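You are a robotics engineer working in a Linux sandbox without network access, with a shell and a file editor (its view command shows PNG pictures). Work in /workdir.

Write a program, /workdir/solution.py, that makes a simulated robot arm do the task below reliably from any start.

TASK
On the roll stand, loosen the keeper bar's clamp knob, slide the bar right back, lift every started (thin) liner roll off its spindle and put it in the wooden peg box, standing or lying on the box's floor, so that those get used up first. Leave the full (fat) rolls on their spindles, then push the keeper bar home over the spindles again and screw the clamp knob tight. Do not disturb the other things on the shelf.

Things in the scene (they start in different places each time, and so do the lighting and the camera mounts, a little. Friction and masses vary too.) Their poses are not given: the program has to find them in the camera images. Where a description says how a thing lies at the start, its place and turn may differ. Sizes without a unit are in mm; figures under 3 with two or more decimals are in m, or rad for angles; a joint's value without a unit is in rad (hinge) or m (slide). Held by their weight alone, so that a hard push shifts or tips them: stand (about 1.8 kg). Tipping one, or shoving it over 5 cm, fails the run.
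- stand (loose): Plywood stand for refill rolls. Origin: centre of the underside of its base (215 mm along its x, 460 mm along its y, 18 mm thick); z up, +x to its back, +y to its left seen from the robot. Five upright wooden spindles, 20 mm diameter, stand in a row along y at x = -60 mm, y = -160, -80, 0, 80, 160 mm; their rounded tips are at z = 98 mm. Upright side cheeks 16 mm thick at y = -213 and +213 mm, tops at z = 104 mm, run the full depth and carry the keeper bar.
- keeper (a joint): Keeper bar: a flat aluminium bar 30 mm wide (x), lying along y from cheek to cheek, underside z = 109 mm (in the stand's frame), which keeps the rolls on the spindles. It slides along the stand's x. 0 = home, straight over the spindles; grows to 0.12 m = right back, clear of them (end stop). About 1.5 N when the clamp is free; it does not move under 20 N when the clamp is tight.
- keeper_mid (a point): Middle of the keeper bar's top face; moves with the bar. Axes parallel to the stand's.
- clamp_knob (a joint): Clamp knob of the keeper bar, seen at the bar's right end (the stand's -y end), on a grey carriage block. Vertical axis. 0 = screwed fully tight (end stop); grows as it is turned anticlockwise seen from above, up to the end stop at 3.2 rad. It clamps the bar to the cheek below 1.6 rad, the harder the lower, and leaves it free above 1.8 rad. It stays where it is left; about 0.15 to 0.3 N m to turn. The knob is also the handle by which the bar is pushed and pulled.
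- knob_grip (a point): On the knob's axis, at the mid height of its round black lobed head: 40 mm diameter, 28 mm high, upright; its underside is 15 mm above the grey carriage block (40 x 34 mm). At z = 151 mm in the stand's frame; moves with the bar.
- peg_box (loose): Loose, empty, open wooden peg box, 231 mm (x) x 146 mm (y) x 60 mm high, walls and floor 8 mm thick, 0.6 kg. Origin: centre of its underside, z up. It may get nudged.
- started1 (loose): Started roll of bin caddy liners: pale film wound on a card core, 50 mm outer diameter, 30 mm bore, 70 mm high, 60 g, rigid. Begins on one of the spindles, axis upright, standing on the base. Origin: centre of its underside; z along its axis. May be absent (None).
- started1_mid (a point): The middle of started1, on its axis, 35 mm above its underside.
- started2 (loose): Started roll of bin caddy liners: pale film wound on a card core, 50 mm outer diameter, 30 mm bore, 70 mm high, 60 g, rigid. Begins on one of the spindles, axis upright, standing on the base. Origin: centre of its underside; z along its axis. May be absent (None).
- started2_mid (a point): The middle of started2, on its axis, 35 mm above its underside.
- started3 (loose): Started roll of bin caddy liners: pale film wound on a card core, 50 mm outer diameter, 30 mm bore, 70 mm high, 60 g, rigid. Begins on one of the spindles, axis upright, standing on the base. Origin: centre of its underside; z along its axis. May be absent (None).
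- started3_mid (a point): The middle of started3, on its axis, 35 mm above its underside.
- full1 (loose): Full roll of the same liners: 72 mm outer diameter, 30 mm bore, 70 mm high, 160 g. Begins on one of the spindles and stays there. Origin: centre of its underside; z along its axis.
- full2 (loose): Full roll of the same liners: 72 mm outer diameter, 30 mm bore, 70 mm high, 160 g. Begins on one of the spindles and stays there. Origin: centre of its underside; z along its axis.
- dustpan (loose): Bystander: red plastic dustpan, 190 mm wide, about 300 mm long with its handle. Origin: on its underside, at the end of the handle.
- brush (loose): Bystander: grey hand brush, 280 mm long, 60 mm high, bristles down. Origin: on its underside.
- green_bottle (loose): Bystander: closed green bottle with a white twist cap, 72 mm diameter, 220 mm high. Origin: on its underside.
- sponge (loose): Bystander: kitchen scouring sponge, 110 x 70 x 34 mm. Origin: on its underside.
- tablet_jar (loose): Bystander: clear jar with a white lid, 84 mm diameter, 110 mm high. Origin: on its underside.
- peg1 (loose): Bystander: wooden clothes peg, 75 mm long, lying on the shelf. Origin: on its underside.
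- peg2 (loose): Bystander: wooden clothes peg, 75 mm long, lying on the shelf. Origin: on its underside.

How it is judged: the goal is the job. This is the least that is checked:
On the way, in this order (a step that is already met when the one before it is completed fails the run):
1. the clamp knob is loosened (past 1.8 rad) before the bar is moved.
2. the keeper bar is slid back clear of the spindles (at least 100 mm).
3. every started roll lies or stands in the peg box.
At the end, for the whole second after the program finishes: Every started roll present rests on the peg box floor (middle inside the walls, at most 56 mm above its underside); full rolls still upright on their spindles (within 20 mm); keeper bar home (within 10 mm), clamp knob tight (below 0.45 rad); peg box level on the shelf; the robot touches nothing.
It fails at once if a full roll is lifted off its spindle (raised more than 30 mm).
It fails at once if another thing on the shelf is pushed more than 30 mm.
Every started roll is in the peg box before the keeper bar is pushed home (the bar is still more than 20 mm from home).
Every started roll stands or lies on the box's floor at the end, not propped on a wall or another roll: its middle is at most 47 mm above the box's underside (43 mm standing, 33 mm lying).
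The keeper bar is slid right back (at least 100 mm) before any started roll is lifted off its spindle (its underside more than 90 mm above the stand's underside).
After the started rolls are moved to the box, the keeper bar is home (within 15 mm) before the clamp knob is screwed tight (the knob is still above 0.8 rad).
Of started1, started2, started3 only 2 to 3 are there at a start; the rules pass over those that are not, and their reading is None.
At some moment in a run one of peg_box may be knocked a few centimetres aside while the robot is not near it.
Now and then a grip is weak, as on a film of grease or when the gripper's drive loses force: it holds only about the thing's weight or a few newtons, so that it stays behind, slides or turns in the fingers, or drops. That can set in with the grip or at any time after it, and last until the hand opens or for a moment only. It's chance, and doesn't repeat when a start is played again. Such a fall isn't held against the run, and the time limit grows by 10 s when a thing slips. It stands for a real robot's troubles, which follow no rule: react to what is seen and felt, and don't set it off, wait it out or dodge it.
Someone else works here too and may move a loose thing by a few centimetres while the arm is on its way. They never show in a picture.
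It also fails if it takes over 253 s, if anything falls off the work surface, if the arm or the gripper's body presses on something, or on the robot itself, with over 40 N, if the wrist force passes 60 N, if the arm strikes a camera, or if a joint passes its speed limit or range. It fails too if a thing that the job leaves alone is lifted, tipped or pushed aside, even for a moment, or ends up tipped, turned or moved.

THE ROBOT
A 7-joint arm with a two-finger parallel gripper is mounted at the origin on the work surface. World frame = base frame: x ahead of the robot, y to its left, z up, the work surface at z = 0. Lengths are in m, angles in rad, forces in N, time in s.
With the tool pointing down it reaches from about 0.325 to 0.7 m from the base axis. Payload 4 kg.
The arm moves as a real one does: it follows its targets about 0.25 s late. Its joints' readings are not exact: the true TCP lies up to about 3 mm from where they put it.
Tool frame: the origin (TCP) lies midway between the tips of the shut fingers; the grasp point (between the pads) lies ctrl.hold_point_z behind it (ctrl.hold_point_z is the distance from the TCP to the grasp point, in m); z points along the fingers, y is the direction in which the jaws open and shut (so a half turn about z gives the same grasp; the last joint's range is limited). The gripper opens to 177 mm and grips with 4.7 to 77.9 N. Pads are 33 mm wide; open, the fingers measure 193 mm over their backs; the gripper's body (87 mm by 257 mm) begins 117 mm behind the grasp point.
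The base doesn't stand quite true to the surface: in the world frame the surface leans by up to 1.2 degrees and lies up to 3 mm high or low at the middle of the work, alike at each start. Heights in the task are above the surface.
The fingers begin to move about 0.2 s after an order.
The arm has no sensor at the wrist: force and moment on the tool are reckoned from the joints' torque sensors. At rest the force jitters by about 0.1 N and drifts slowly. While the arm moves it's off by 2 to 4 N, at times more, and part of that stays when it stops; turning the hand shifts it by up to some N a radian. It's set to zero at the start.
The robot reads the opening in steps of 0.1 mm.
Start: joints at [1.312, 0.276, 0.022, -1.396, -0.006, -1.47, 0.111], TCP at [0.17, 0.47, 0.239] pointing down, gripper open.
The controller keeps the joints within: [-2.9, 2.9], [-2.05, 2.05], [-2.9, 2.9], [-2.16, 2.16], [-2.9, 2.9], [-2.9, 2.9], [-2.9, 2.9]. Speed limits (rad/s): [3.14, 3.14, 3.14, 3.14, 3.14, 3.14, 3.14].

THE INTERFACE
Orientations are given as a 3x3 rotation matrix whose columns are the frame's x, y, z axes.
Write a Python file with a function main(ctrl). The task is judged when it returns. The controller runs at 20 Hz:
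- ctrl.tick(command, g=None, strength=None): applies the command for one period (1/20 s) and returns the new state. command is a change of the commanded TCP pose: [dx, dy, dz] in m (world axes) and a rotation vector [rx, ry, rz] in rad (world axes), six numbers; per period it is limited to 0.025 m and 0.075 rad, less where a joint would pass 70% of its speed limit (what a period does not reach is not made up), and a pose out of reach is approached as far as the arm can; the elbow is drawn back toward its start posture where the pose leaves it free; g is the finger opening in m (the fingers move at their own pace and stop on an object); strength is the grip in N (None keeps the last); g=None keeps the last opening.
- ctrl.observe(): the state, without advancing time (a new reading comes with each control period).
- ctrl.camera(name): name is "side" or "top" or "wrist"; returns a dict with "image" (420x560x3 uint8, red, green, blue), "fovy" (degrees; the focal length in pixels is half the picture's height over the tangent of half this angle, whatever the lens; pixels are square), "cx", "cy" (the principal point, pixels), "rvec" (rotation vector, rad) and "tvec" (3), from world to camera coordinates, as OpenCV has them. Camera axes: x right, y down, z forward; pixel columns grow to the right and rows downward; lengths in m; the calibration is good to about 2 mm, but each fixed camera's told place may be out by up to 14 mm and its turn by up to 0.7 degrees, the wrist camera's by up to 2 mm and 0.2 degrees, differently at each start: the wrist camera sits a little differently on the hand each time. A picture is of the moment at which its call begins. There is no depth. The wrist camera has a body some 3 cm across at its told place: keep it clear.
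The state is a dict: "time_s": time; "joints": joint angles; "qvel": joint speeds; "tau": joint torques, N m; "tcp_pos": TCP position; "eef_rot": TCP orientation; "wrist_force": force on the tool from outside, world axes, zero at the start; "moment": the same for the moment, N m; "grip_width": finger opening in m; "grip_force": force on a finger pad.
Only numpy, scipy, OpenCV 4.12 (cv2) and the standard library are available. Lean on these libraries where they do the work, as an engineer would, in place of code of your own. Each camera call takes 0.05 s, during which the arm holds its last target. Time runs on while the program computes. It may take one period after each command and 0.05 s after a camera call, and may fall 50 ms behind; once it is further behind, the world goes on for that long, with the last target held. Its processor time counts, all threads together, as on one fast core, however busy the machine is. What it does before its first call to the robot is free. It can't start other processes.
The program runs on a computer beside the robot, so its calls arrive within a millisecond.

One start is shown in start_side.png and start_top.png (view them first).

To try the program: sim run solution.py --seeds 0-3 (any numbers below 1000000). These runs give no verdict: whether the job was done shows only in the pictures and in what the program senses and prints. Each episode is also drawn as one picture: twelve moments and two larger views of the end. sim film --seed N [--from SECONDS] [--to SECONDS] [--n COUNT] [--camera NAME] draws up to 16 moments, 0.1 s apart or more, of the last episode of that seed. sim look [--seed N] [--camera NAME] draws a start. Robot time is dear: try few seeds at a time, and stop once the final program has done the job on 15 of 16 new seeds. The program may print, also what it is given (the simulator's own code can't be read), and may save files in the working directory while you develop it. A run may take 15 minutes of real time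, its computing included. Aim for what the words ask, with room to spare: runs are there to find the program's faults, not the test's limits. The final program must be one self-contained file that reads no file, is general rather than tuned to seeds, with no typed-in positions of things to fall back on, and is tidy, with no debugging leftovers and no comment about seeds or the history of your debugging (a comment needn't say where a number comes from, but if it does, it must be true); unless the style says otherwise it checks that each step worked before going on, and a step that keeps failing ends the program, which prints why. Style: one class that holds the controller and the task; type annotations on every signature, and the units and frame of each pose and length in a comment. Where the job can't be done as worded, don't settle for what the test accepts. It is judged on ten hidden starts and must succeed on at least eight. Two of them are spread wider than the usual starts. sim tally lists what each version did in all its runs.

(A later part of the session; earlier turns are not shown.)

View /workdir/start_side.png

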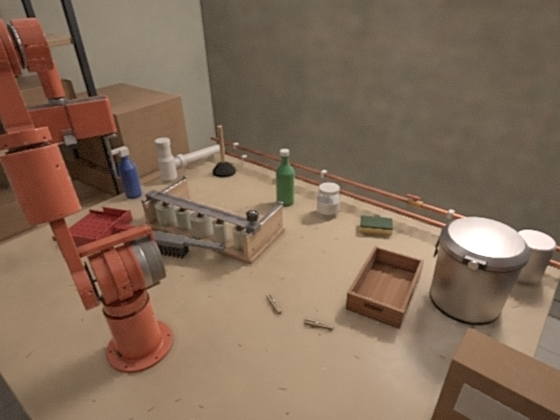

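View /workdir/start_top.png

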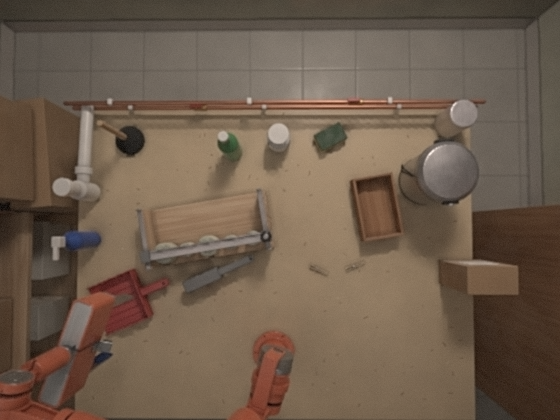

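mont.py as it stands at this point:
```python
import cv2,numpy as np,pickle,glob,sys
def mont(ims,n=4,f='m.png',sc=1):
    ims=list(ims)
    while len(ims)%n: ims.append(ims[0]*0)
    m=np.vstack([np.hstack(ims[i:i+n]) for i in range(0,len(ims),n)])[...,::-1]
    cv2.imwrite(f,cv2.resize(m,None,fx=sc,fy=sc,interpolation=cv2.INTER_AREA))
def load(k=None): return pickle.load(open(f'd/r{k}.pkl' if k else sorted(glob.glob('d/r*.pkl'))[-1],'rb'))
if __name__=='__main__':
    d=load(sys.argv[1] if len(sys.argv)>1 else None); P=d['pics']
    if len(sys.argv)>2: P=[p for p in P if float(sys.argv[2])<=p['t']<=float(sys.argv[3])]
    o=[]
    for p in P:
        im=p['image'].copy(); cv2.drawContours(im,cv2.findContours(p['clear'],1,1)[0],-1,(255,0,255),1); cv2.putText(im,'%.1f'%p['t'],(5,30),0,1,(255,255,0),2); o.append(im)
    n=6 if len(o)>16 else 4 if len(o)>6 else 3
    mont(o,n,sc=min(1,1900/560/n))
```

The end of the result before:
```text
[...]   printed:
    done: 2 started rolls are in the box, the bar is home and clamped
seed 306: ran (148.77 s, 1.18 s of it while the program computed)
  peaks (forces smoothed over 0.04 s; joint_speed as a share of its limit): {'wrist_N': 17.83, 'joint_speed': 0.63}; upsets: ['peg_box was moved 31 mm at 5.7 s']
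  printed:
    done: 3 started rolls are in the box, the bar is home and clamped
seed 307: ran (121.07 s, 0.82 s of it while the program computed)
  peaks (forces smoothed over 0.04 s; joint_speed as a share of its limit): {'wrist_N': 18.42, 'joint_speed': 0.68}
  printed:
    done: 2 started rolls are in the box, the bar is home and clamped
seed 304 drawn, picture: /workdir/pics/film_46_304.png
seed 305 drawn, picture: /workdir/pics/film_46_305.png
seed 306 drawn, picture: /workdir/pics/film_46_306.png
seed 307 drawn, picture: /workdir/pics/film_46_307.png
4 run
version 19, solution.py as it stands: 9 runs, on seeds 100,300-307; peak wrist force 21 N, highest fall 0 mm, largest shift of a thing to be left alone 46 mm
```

```bash
cd /workdir; cat > cmp.py <<'E'
import sys,glob,subprocess,cv2,numpy as np
from mont import mont
o=[]
for s in sys.argv[1:]:
    f=subprocess.run(['sim','look','--seed',s,'--camera','top'],capture_output=True,text=True).stdout.split()[-1]
    a=cv2.imread(f); e=cv2.imread(sorted(glob.glob(f'pics/film_*_{s}.png'),key=lambda n:int(n.split('_')[1]))[-1])[675:]
    b=cv2.resize(e[:,600:],(560,420)); w=cv2.resize(e[:,:600],(560,420))
    z=lambda i: cv2.resize(i[95:335,100:420],(560,420),interpolation=cv2.INTER_CUBIC)
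    a=z(a); cv2.putText(a,s,(5,30),0,1,(0,255,255),2); o.append(np.hstack([a,z(b),w])[...,::-1])
mont(o,2 if len(o)>4 else 1,sc=.58 if len(o)>4 else 1)
E
python3 cmp.py 100 300 301 302 303 304 305 306 307
```

View /workdir/m.png

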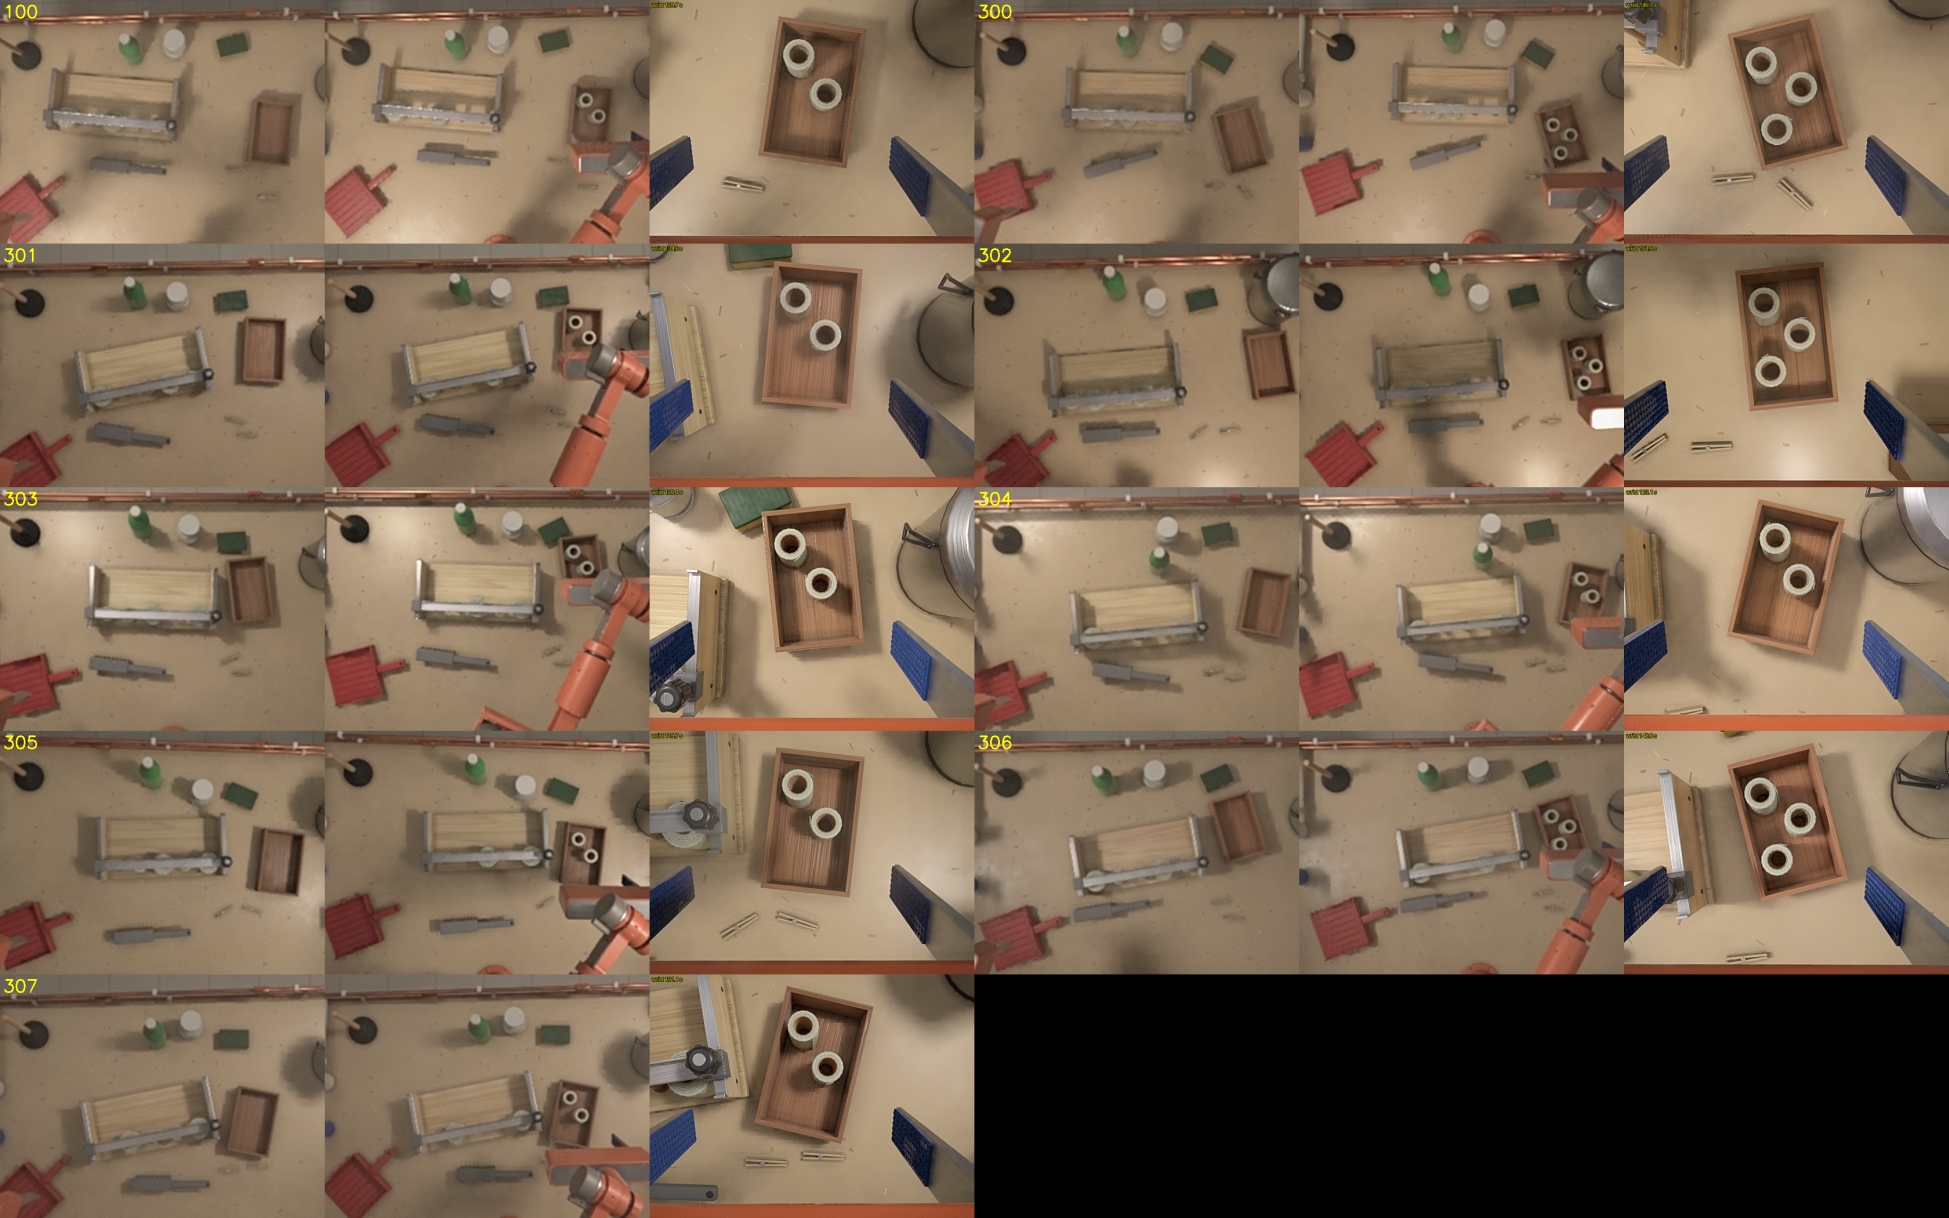

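```bash
cd /workdir; f=$(sim film --seed 303 --from 55.0 --to 56.5 --n 4 --camera side | awk '{print $2}'); cp $f m2.png; sim run solution.py --seeds 308-311;  sim run solution.py --seeds 312-315; sim tally | tail -1; python3 cmp.py 308 309 310 311 312 313 314 315
```

View /workdir/m2.png

View /workdir/m.png

```text
seed 308: ran (153.77 s, 0.62 s of it while the program computed)
  peaks (forces smoothed over 0.04 s; joint_speed as a share of its limit): {'wrist_N': 16.48, 'joint_speed': 0.69}; upsets: ['peg_box knocked at 12.8 s', 'peg_box was moved 21 mm at 47.6 s']
  printed:
    done: 3 started rolls are in the box, the bar is home and clamped
seed 309: ran (148.86 s, 1.26 s of it while the program computed)
  peaks (forces smoothed over 0.04 s; joint_speed as a share of its limit): {'wrist_N': 19.75, 'joint_speed': 0.68}; upsets: ['peg_box knocked at 15.9 s']
  printed:
    done: 3 started rolls are in the box, the bar is home and clamped
seed 310: ran (132.37 s, 0.92 s of it while the program computed)
  peaks (forces smoothed over 0.04 s; joint_speed as a share of its limit): {'wrist_N': 18.98, 'joint_speed': 0.61}
  printed:
    the knob's end stop was not felt; gripping again
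    done: 2 started rolls are in the box, the bar is home and clamped
seed 311: ran (161.04 s, 0.89 s of it while the program computed)
  peaks (forces smoothed over 0.04 s; joint_speed as a share of its limit): {'wrist_N': 17.95, 'joint_speed': 0.66}; upsets: ['peg_box knocked at 42.7 s']
  printed:
    the knob's end stop was not felt; gripping again
    done: 3 started rolls are in the box, the bar is home and clamped
seed 308 drawn, picture: /workdir/pics/film_50_308.png
seed 309 drawn, picture: /workdir/pics/film_50_309.png
seed 310 drawn, picture: /workdir/pics/film_50_310.png
seed 311 drawn, picture: /workdir/pics/film_50_311.png
4 run
seed 312: ran (127.95 s, 1.2 s of it while the program computed)
  peaks (forces smoothed over 0.04 s; joint_speed as a share of its limit): {'wrist_N': 18.37, 'joint_speed': 0.59}; upsets: ['peg_box knocked at 10.4 s', 'peg_box was moved 31 mm at 48.2 s']
  printed:
    done: 2 started rolls are in the box, the bar is home and clamped
seed 313: ran (123.09 s, 0.59 s of it while the program computed)
  peaks (forces smoothed over 0.04 s; joint_speed as a share of its limit): {'wrist_N': 18.08, 'joint_speed': 0.63}; upsets: ['peg_box knocked at 25.9 s', 'peg_box was moved 16 mm at 43.7 s']
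  printed:
    done: 2 started rolls are in the box, the bar is home and clamped
seed 314: ran (124.49 s, 1.04 s of it while the program computed)
  peaks (forces smoothed over 0.04 s; joint_speed as a share of its limit): {'wrist_N': 18.13, 'joint_speed': 0.66}; upsets: ['peg_box knocked at 29.6 s', 'peg_box was moved 18 mm at 45.5 s']
  printed:
    done: 2 started rolls are in the box, the bar is home and clamped
seed 315: ran (127.57 s, 0.87 s of it while the program computed)
  peaks (forces smoothed over 0.04 s; joint_speed as a share of its limit): {'wrist_N': 18.82, 'joint_speed': 0.66}; upsets: ['peg_box knocked at 9.1 s']
  printed:
    done: 2 started rolls are in the box, the bar is home and clamped
seed 312 drawn, picture: /workdir/pics/film_54_312.png
seed 313 drawn, picture: /workdir/pics/film_54_313.png
seed 314 drawn, picture: /workdir/pics/film_54_314.png
seed 315 drawn, picture: /workdir/pics/film_54_315.png
4 run
version 19, solution.py as it stands: 17 runs, on seeds 100,300-315; peak wrist force 21 N, highest fall 0 mm, largest shift of a thing to be left alone 46 mm
```

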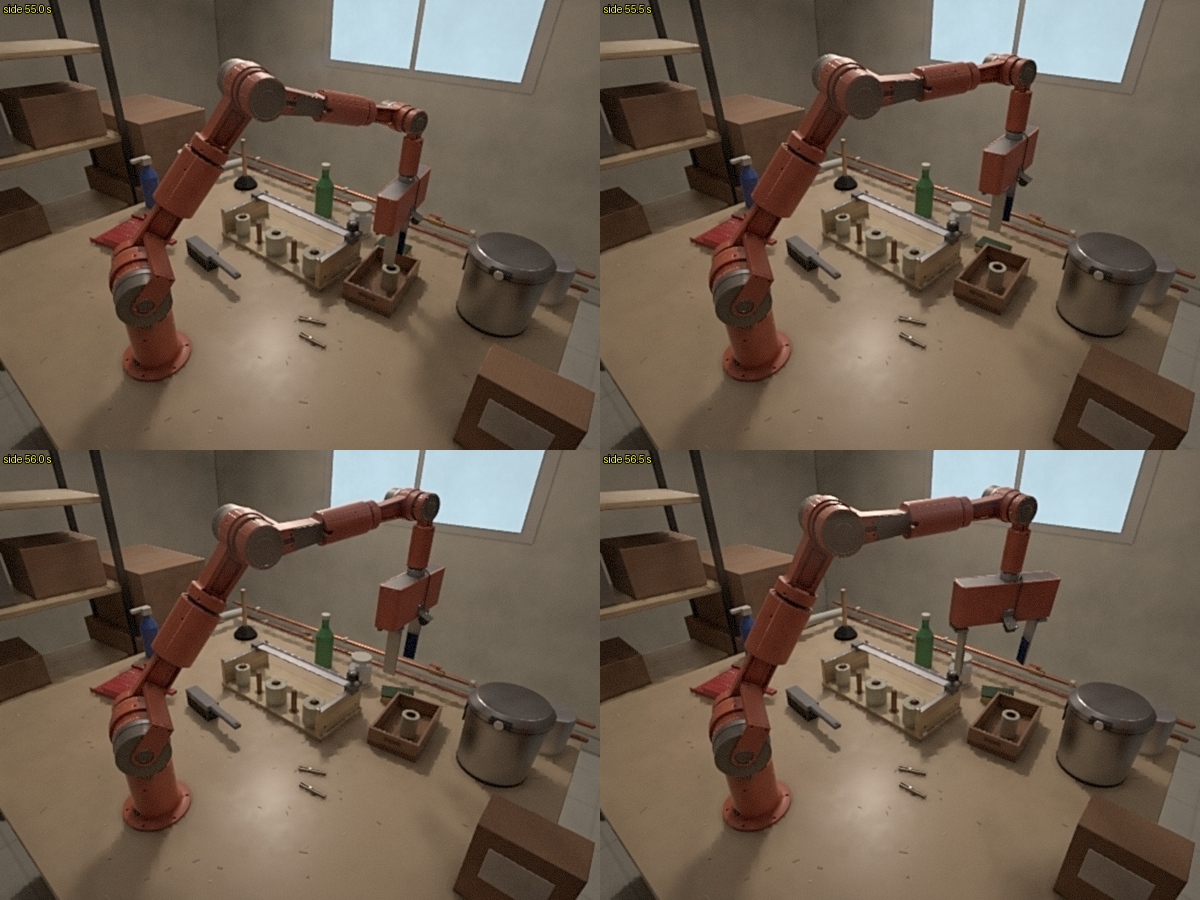

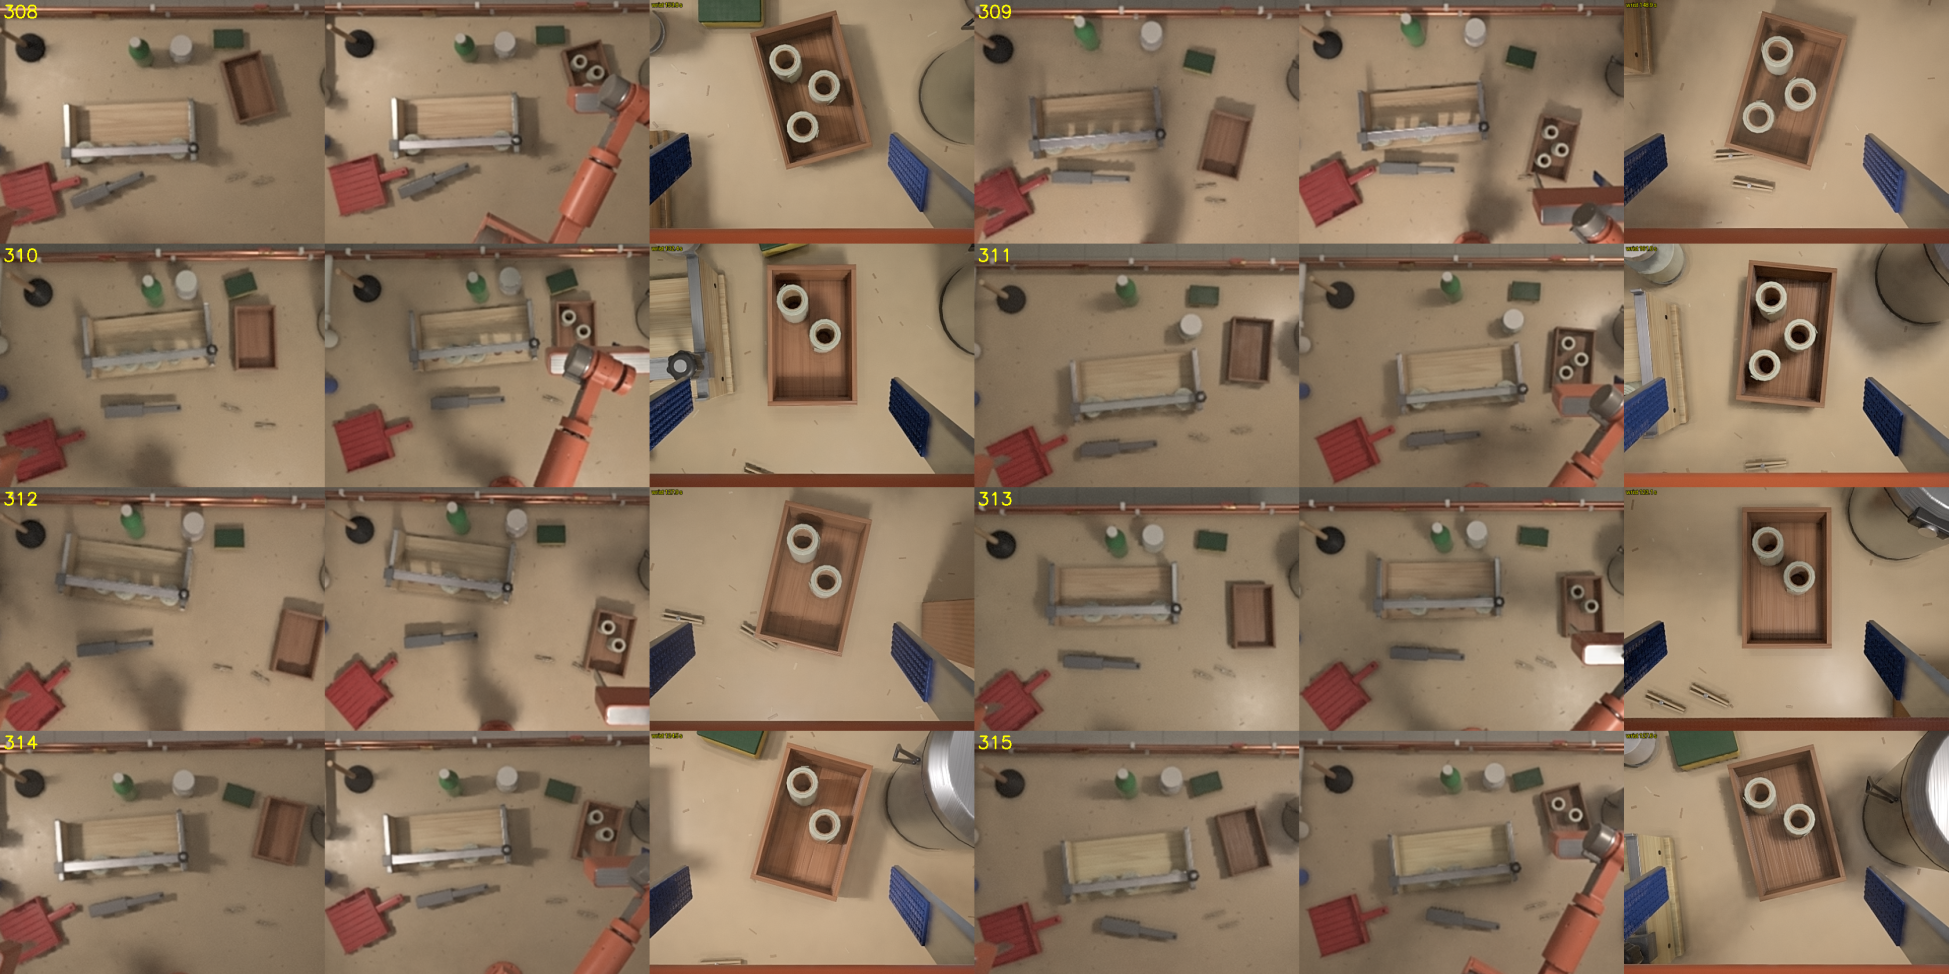

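```bash
cd /workdir; cat > fin.py <<'E'
import glob,subprocess,cv2
from mont import mont
T={300:145,301:134,302:151,303:126,304:123,305:119,306:148,307:121,308:153,309:148,310:132,311:161,312:127,313:123,314:124,315:127};o=[]
for s,t in T.items():
    f=subprocess.run(f'sim film --seed {s} --from {t-.3} --to {t} --n 1 --camera side'.split(),capture_output=True,text=True).stdout.split()[-1]
    im=cv2.imread(f); h,w=im.shape[:2]; im=cv2.resize(im[:450,:600] if w<=1200 and h<=450 else im,(600,450))
    im=cv2.resize(im[160:320,130:410],None,fx=1.7,fy=1.7,interpolation=2); cv2.putText(im,str(s),(5,25),0,.8,(0,255,255),2); o.append(im[...,::-1])
mont(o,4)
E
python3 fin.py; python3 - <<'E'
import ast,re
s=open('solution.py').read(); t=ast.parse(s)
for n in ast.walk(t):
    if isinstance(n,ast.FunctionDef):
        if n.returns is None or any(a.annotation is None and a.arg!='self' for a in n.args.args): print('unannotated',n.name)
        if len(re.findall(r'\b'+n.name+r'\b',s))<2: print('unused',n.name)
print([c for c in set(re.findall(r'\b[A-Z][A-Z_]+\b',s)) if len(re.findall(r'\b'+c+r'\b',s))<2], sum(isinstance(n,ast.ClassDef) for n in ast.walk(t)), re.findall(r'open\(|pickle|debug',s))
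E
```

View /workdir/m.png

```text
unused main
unused __init__
['RETR_LIST', 'CHAIN_APPROX_SIMPLE', 'TM_CCORR', 'BORDER_REPLICATE'] 1 []
```

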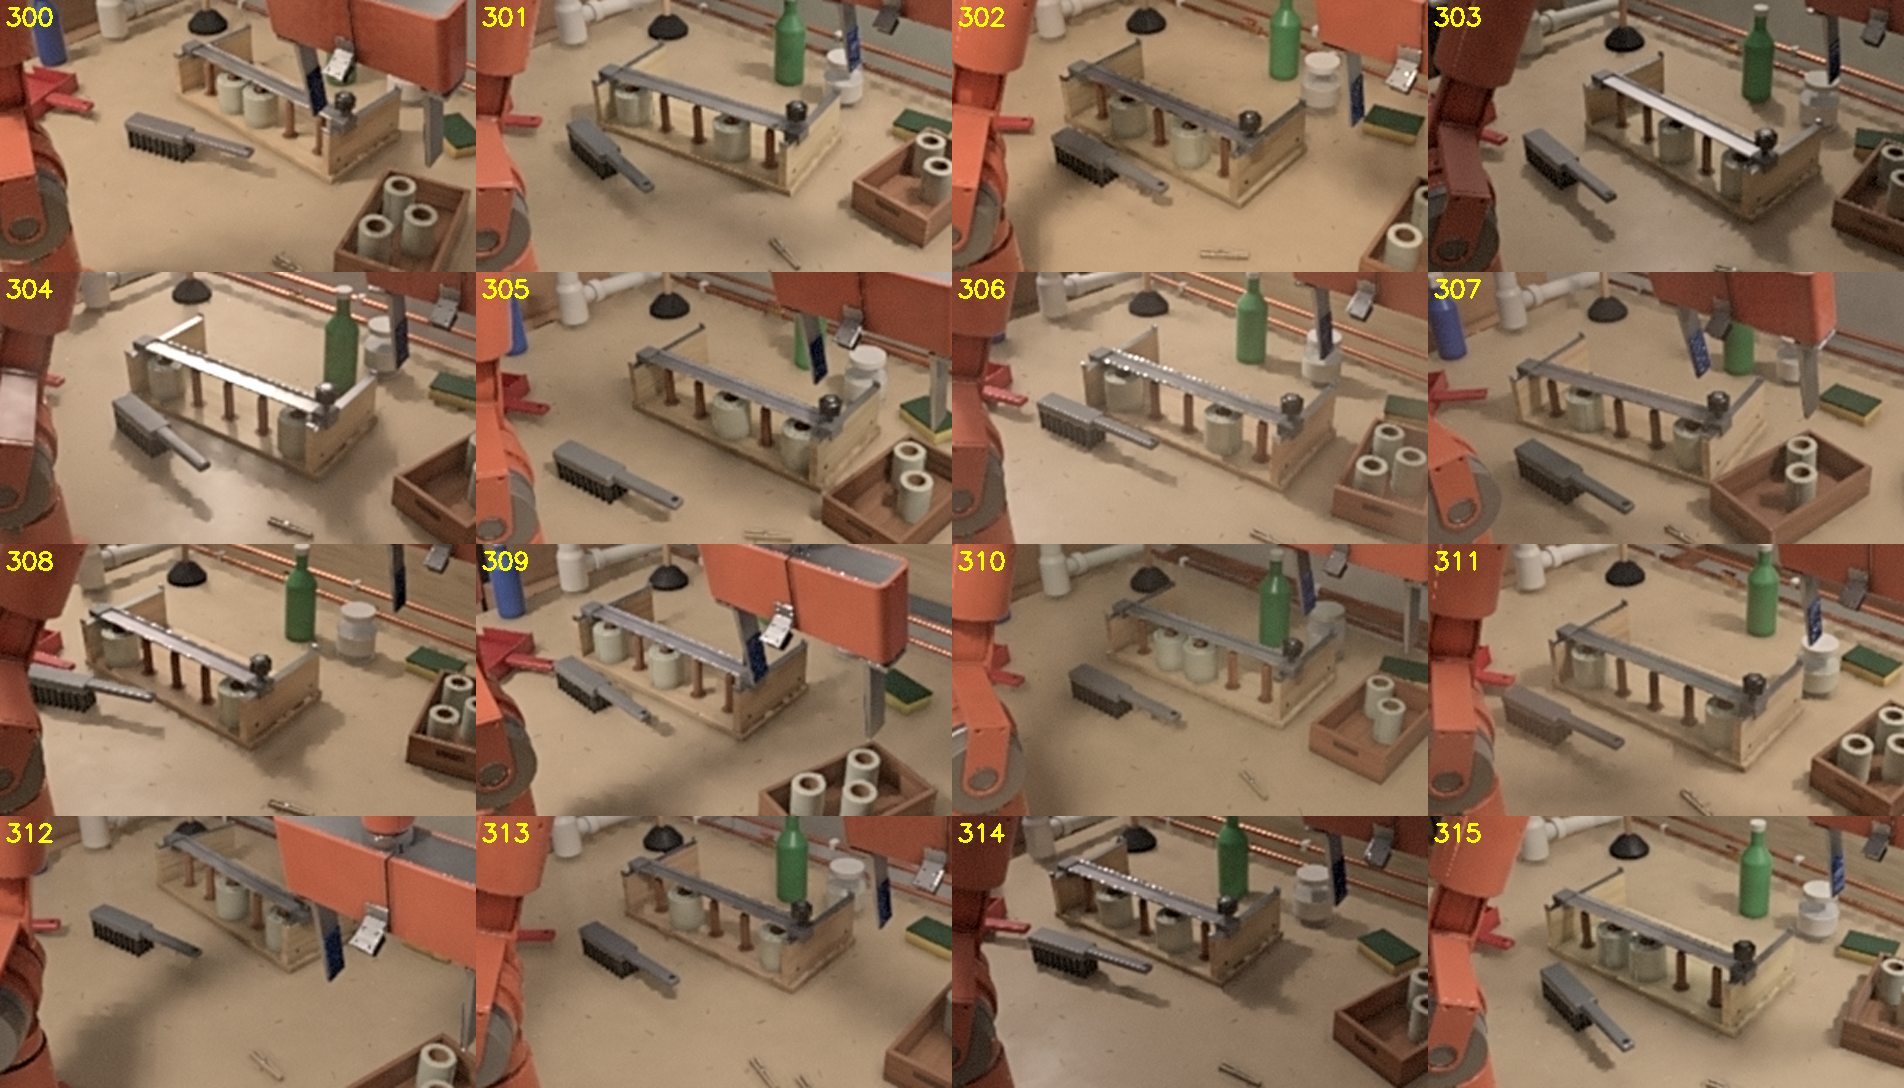

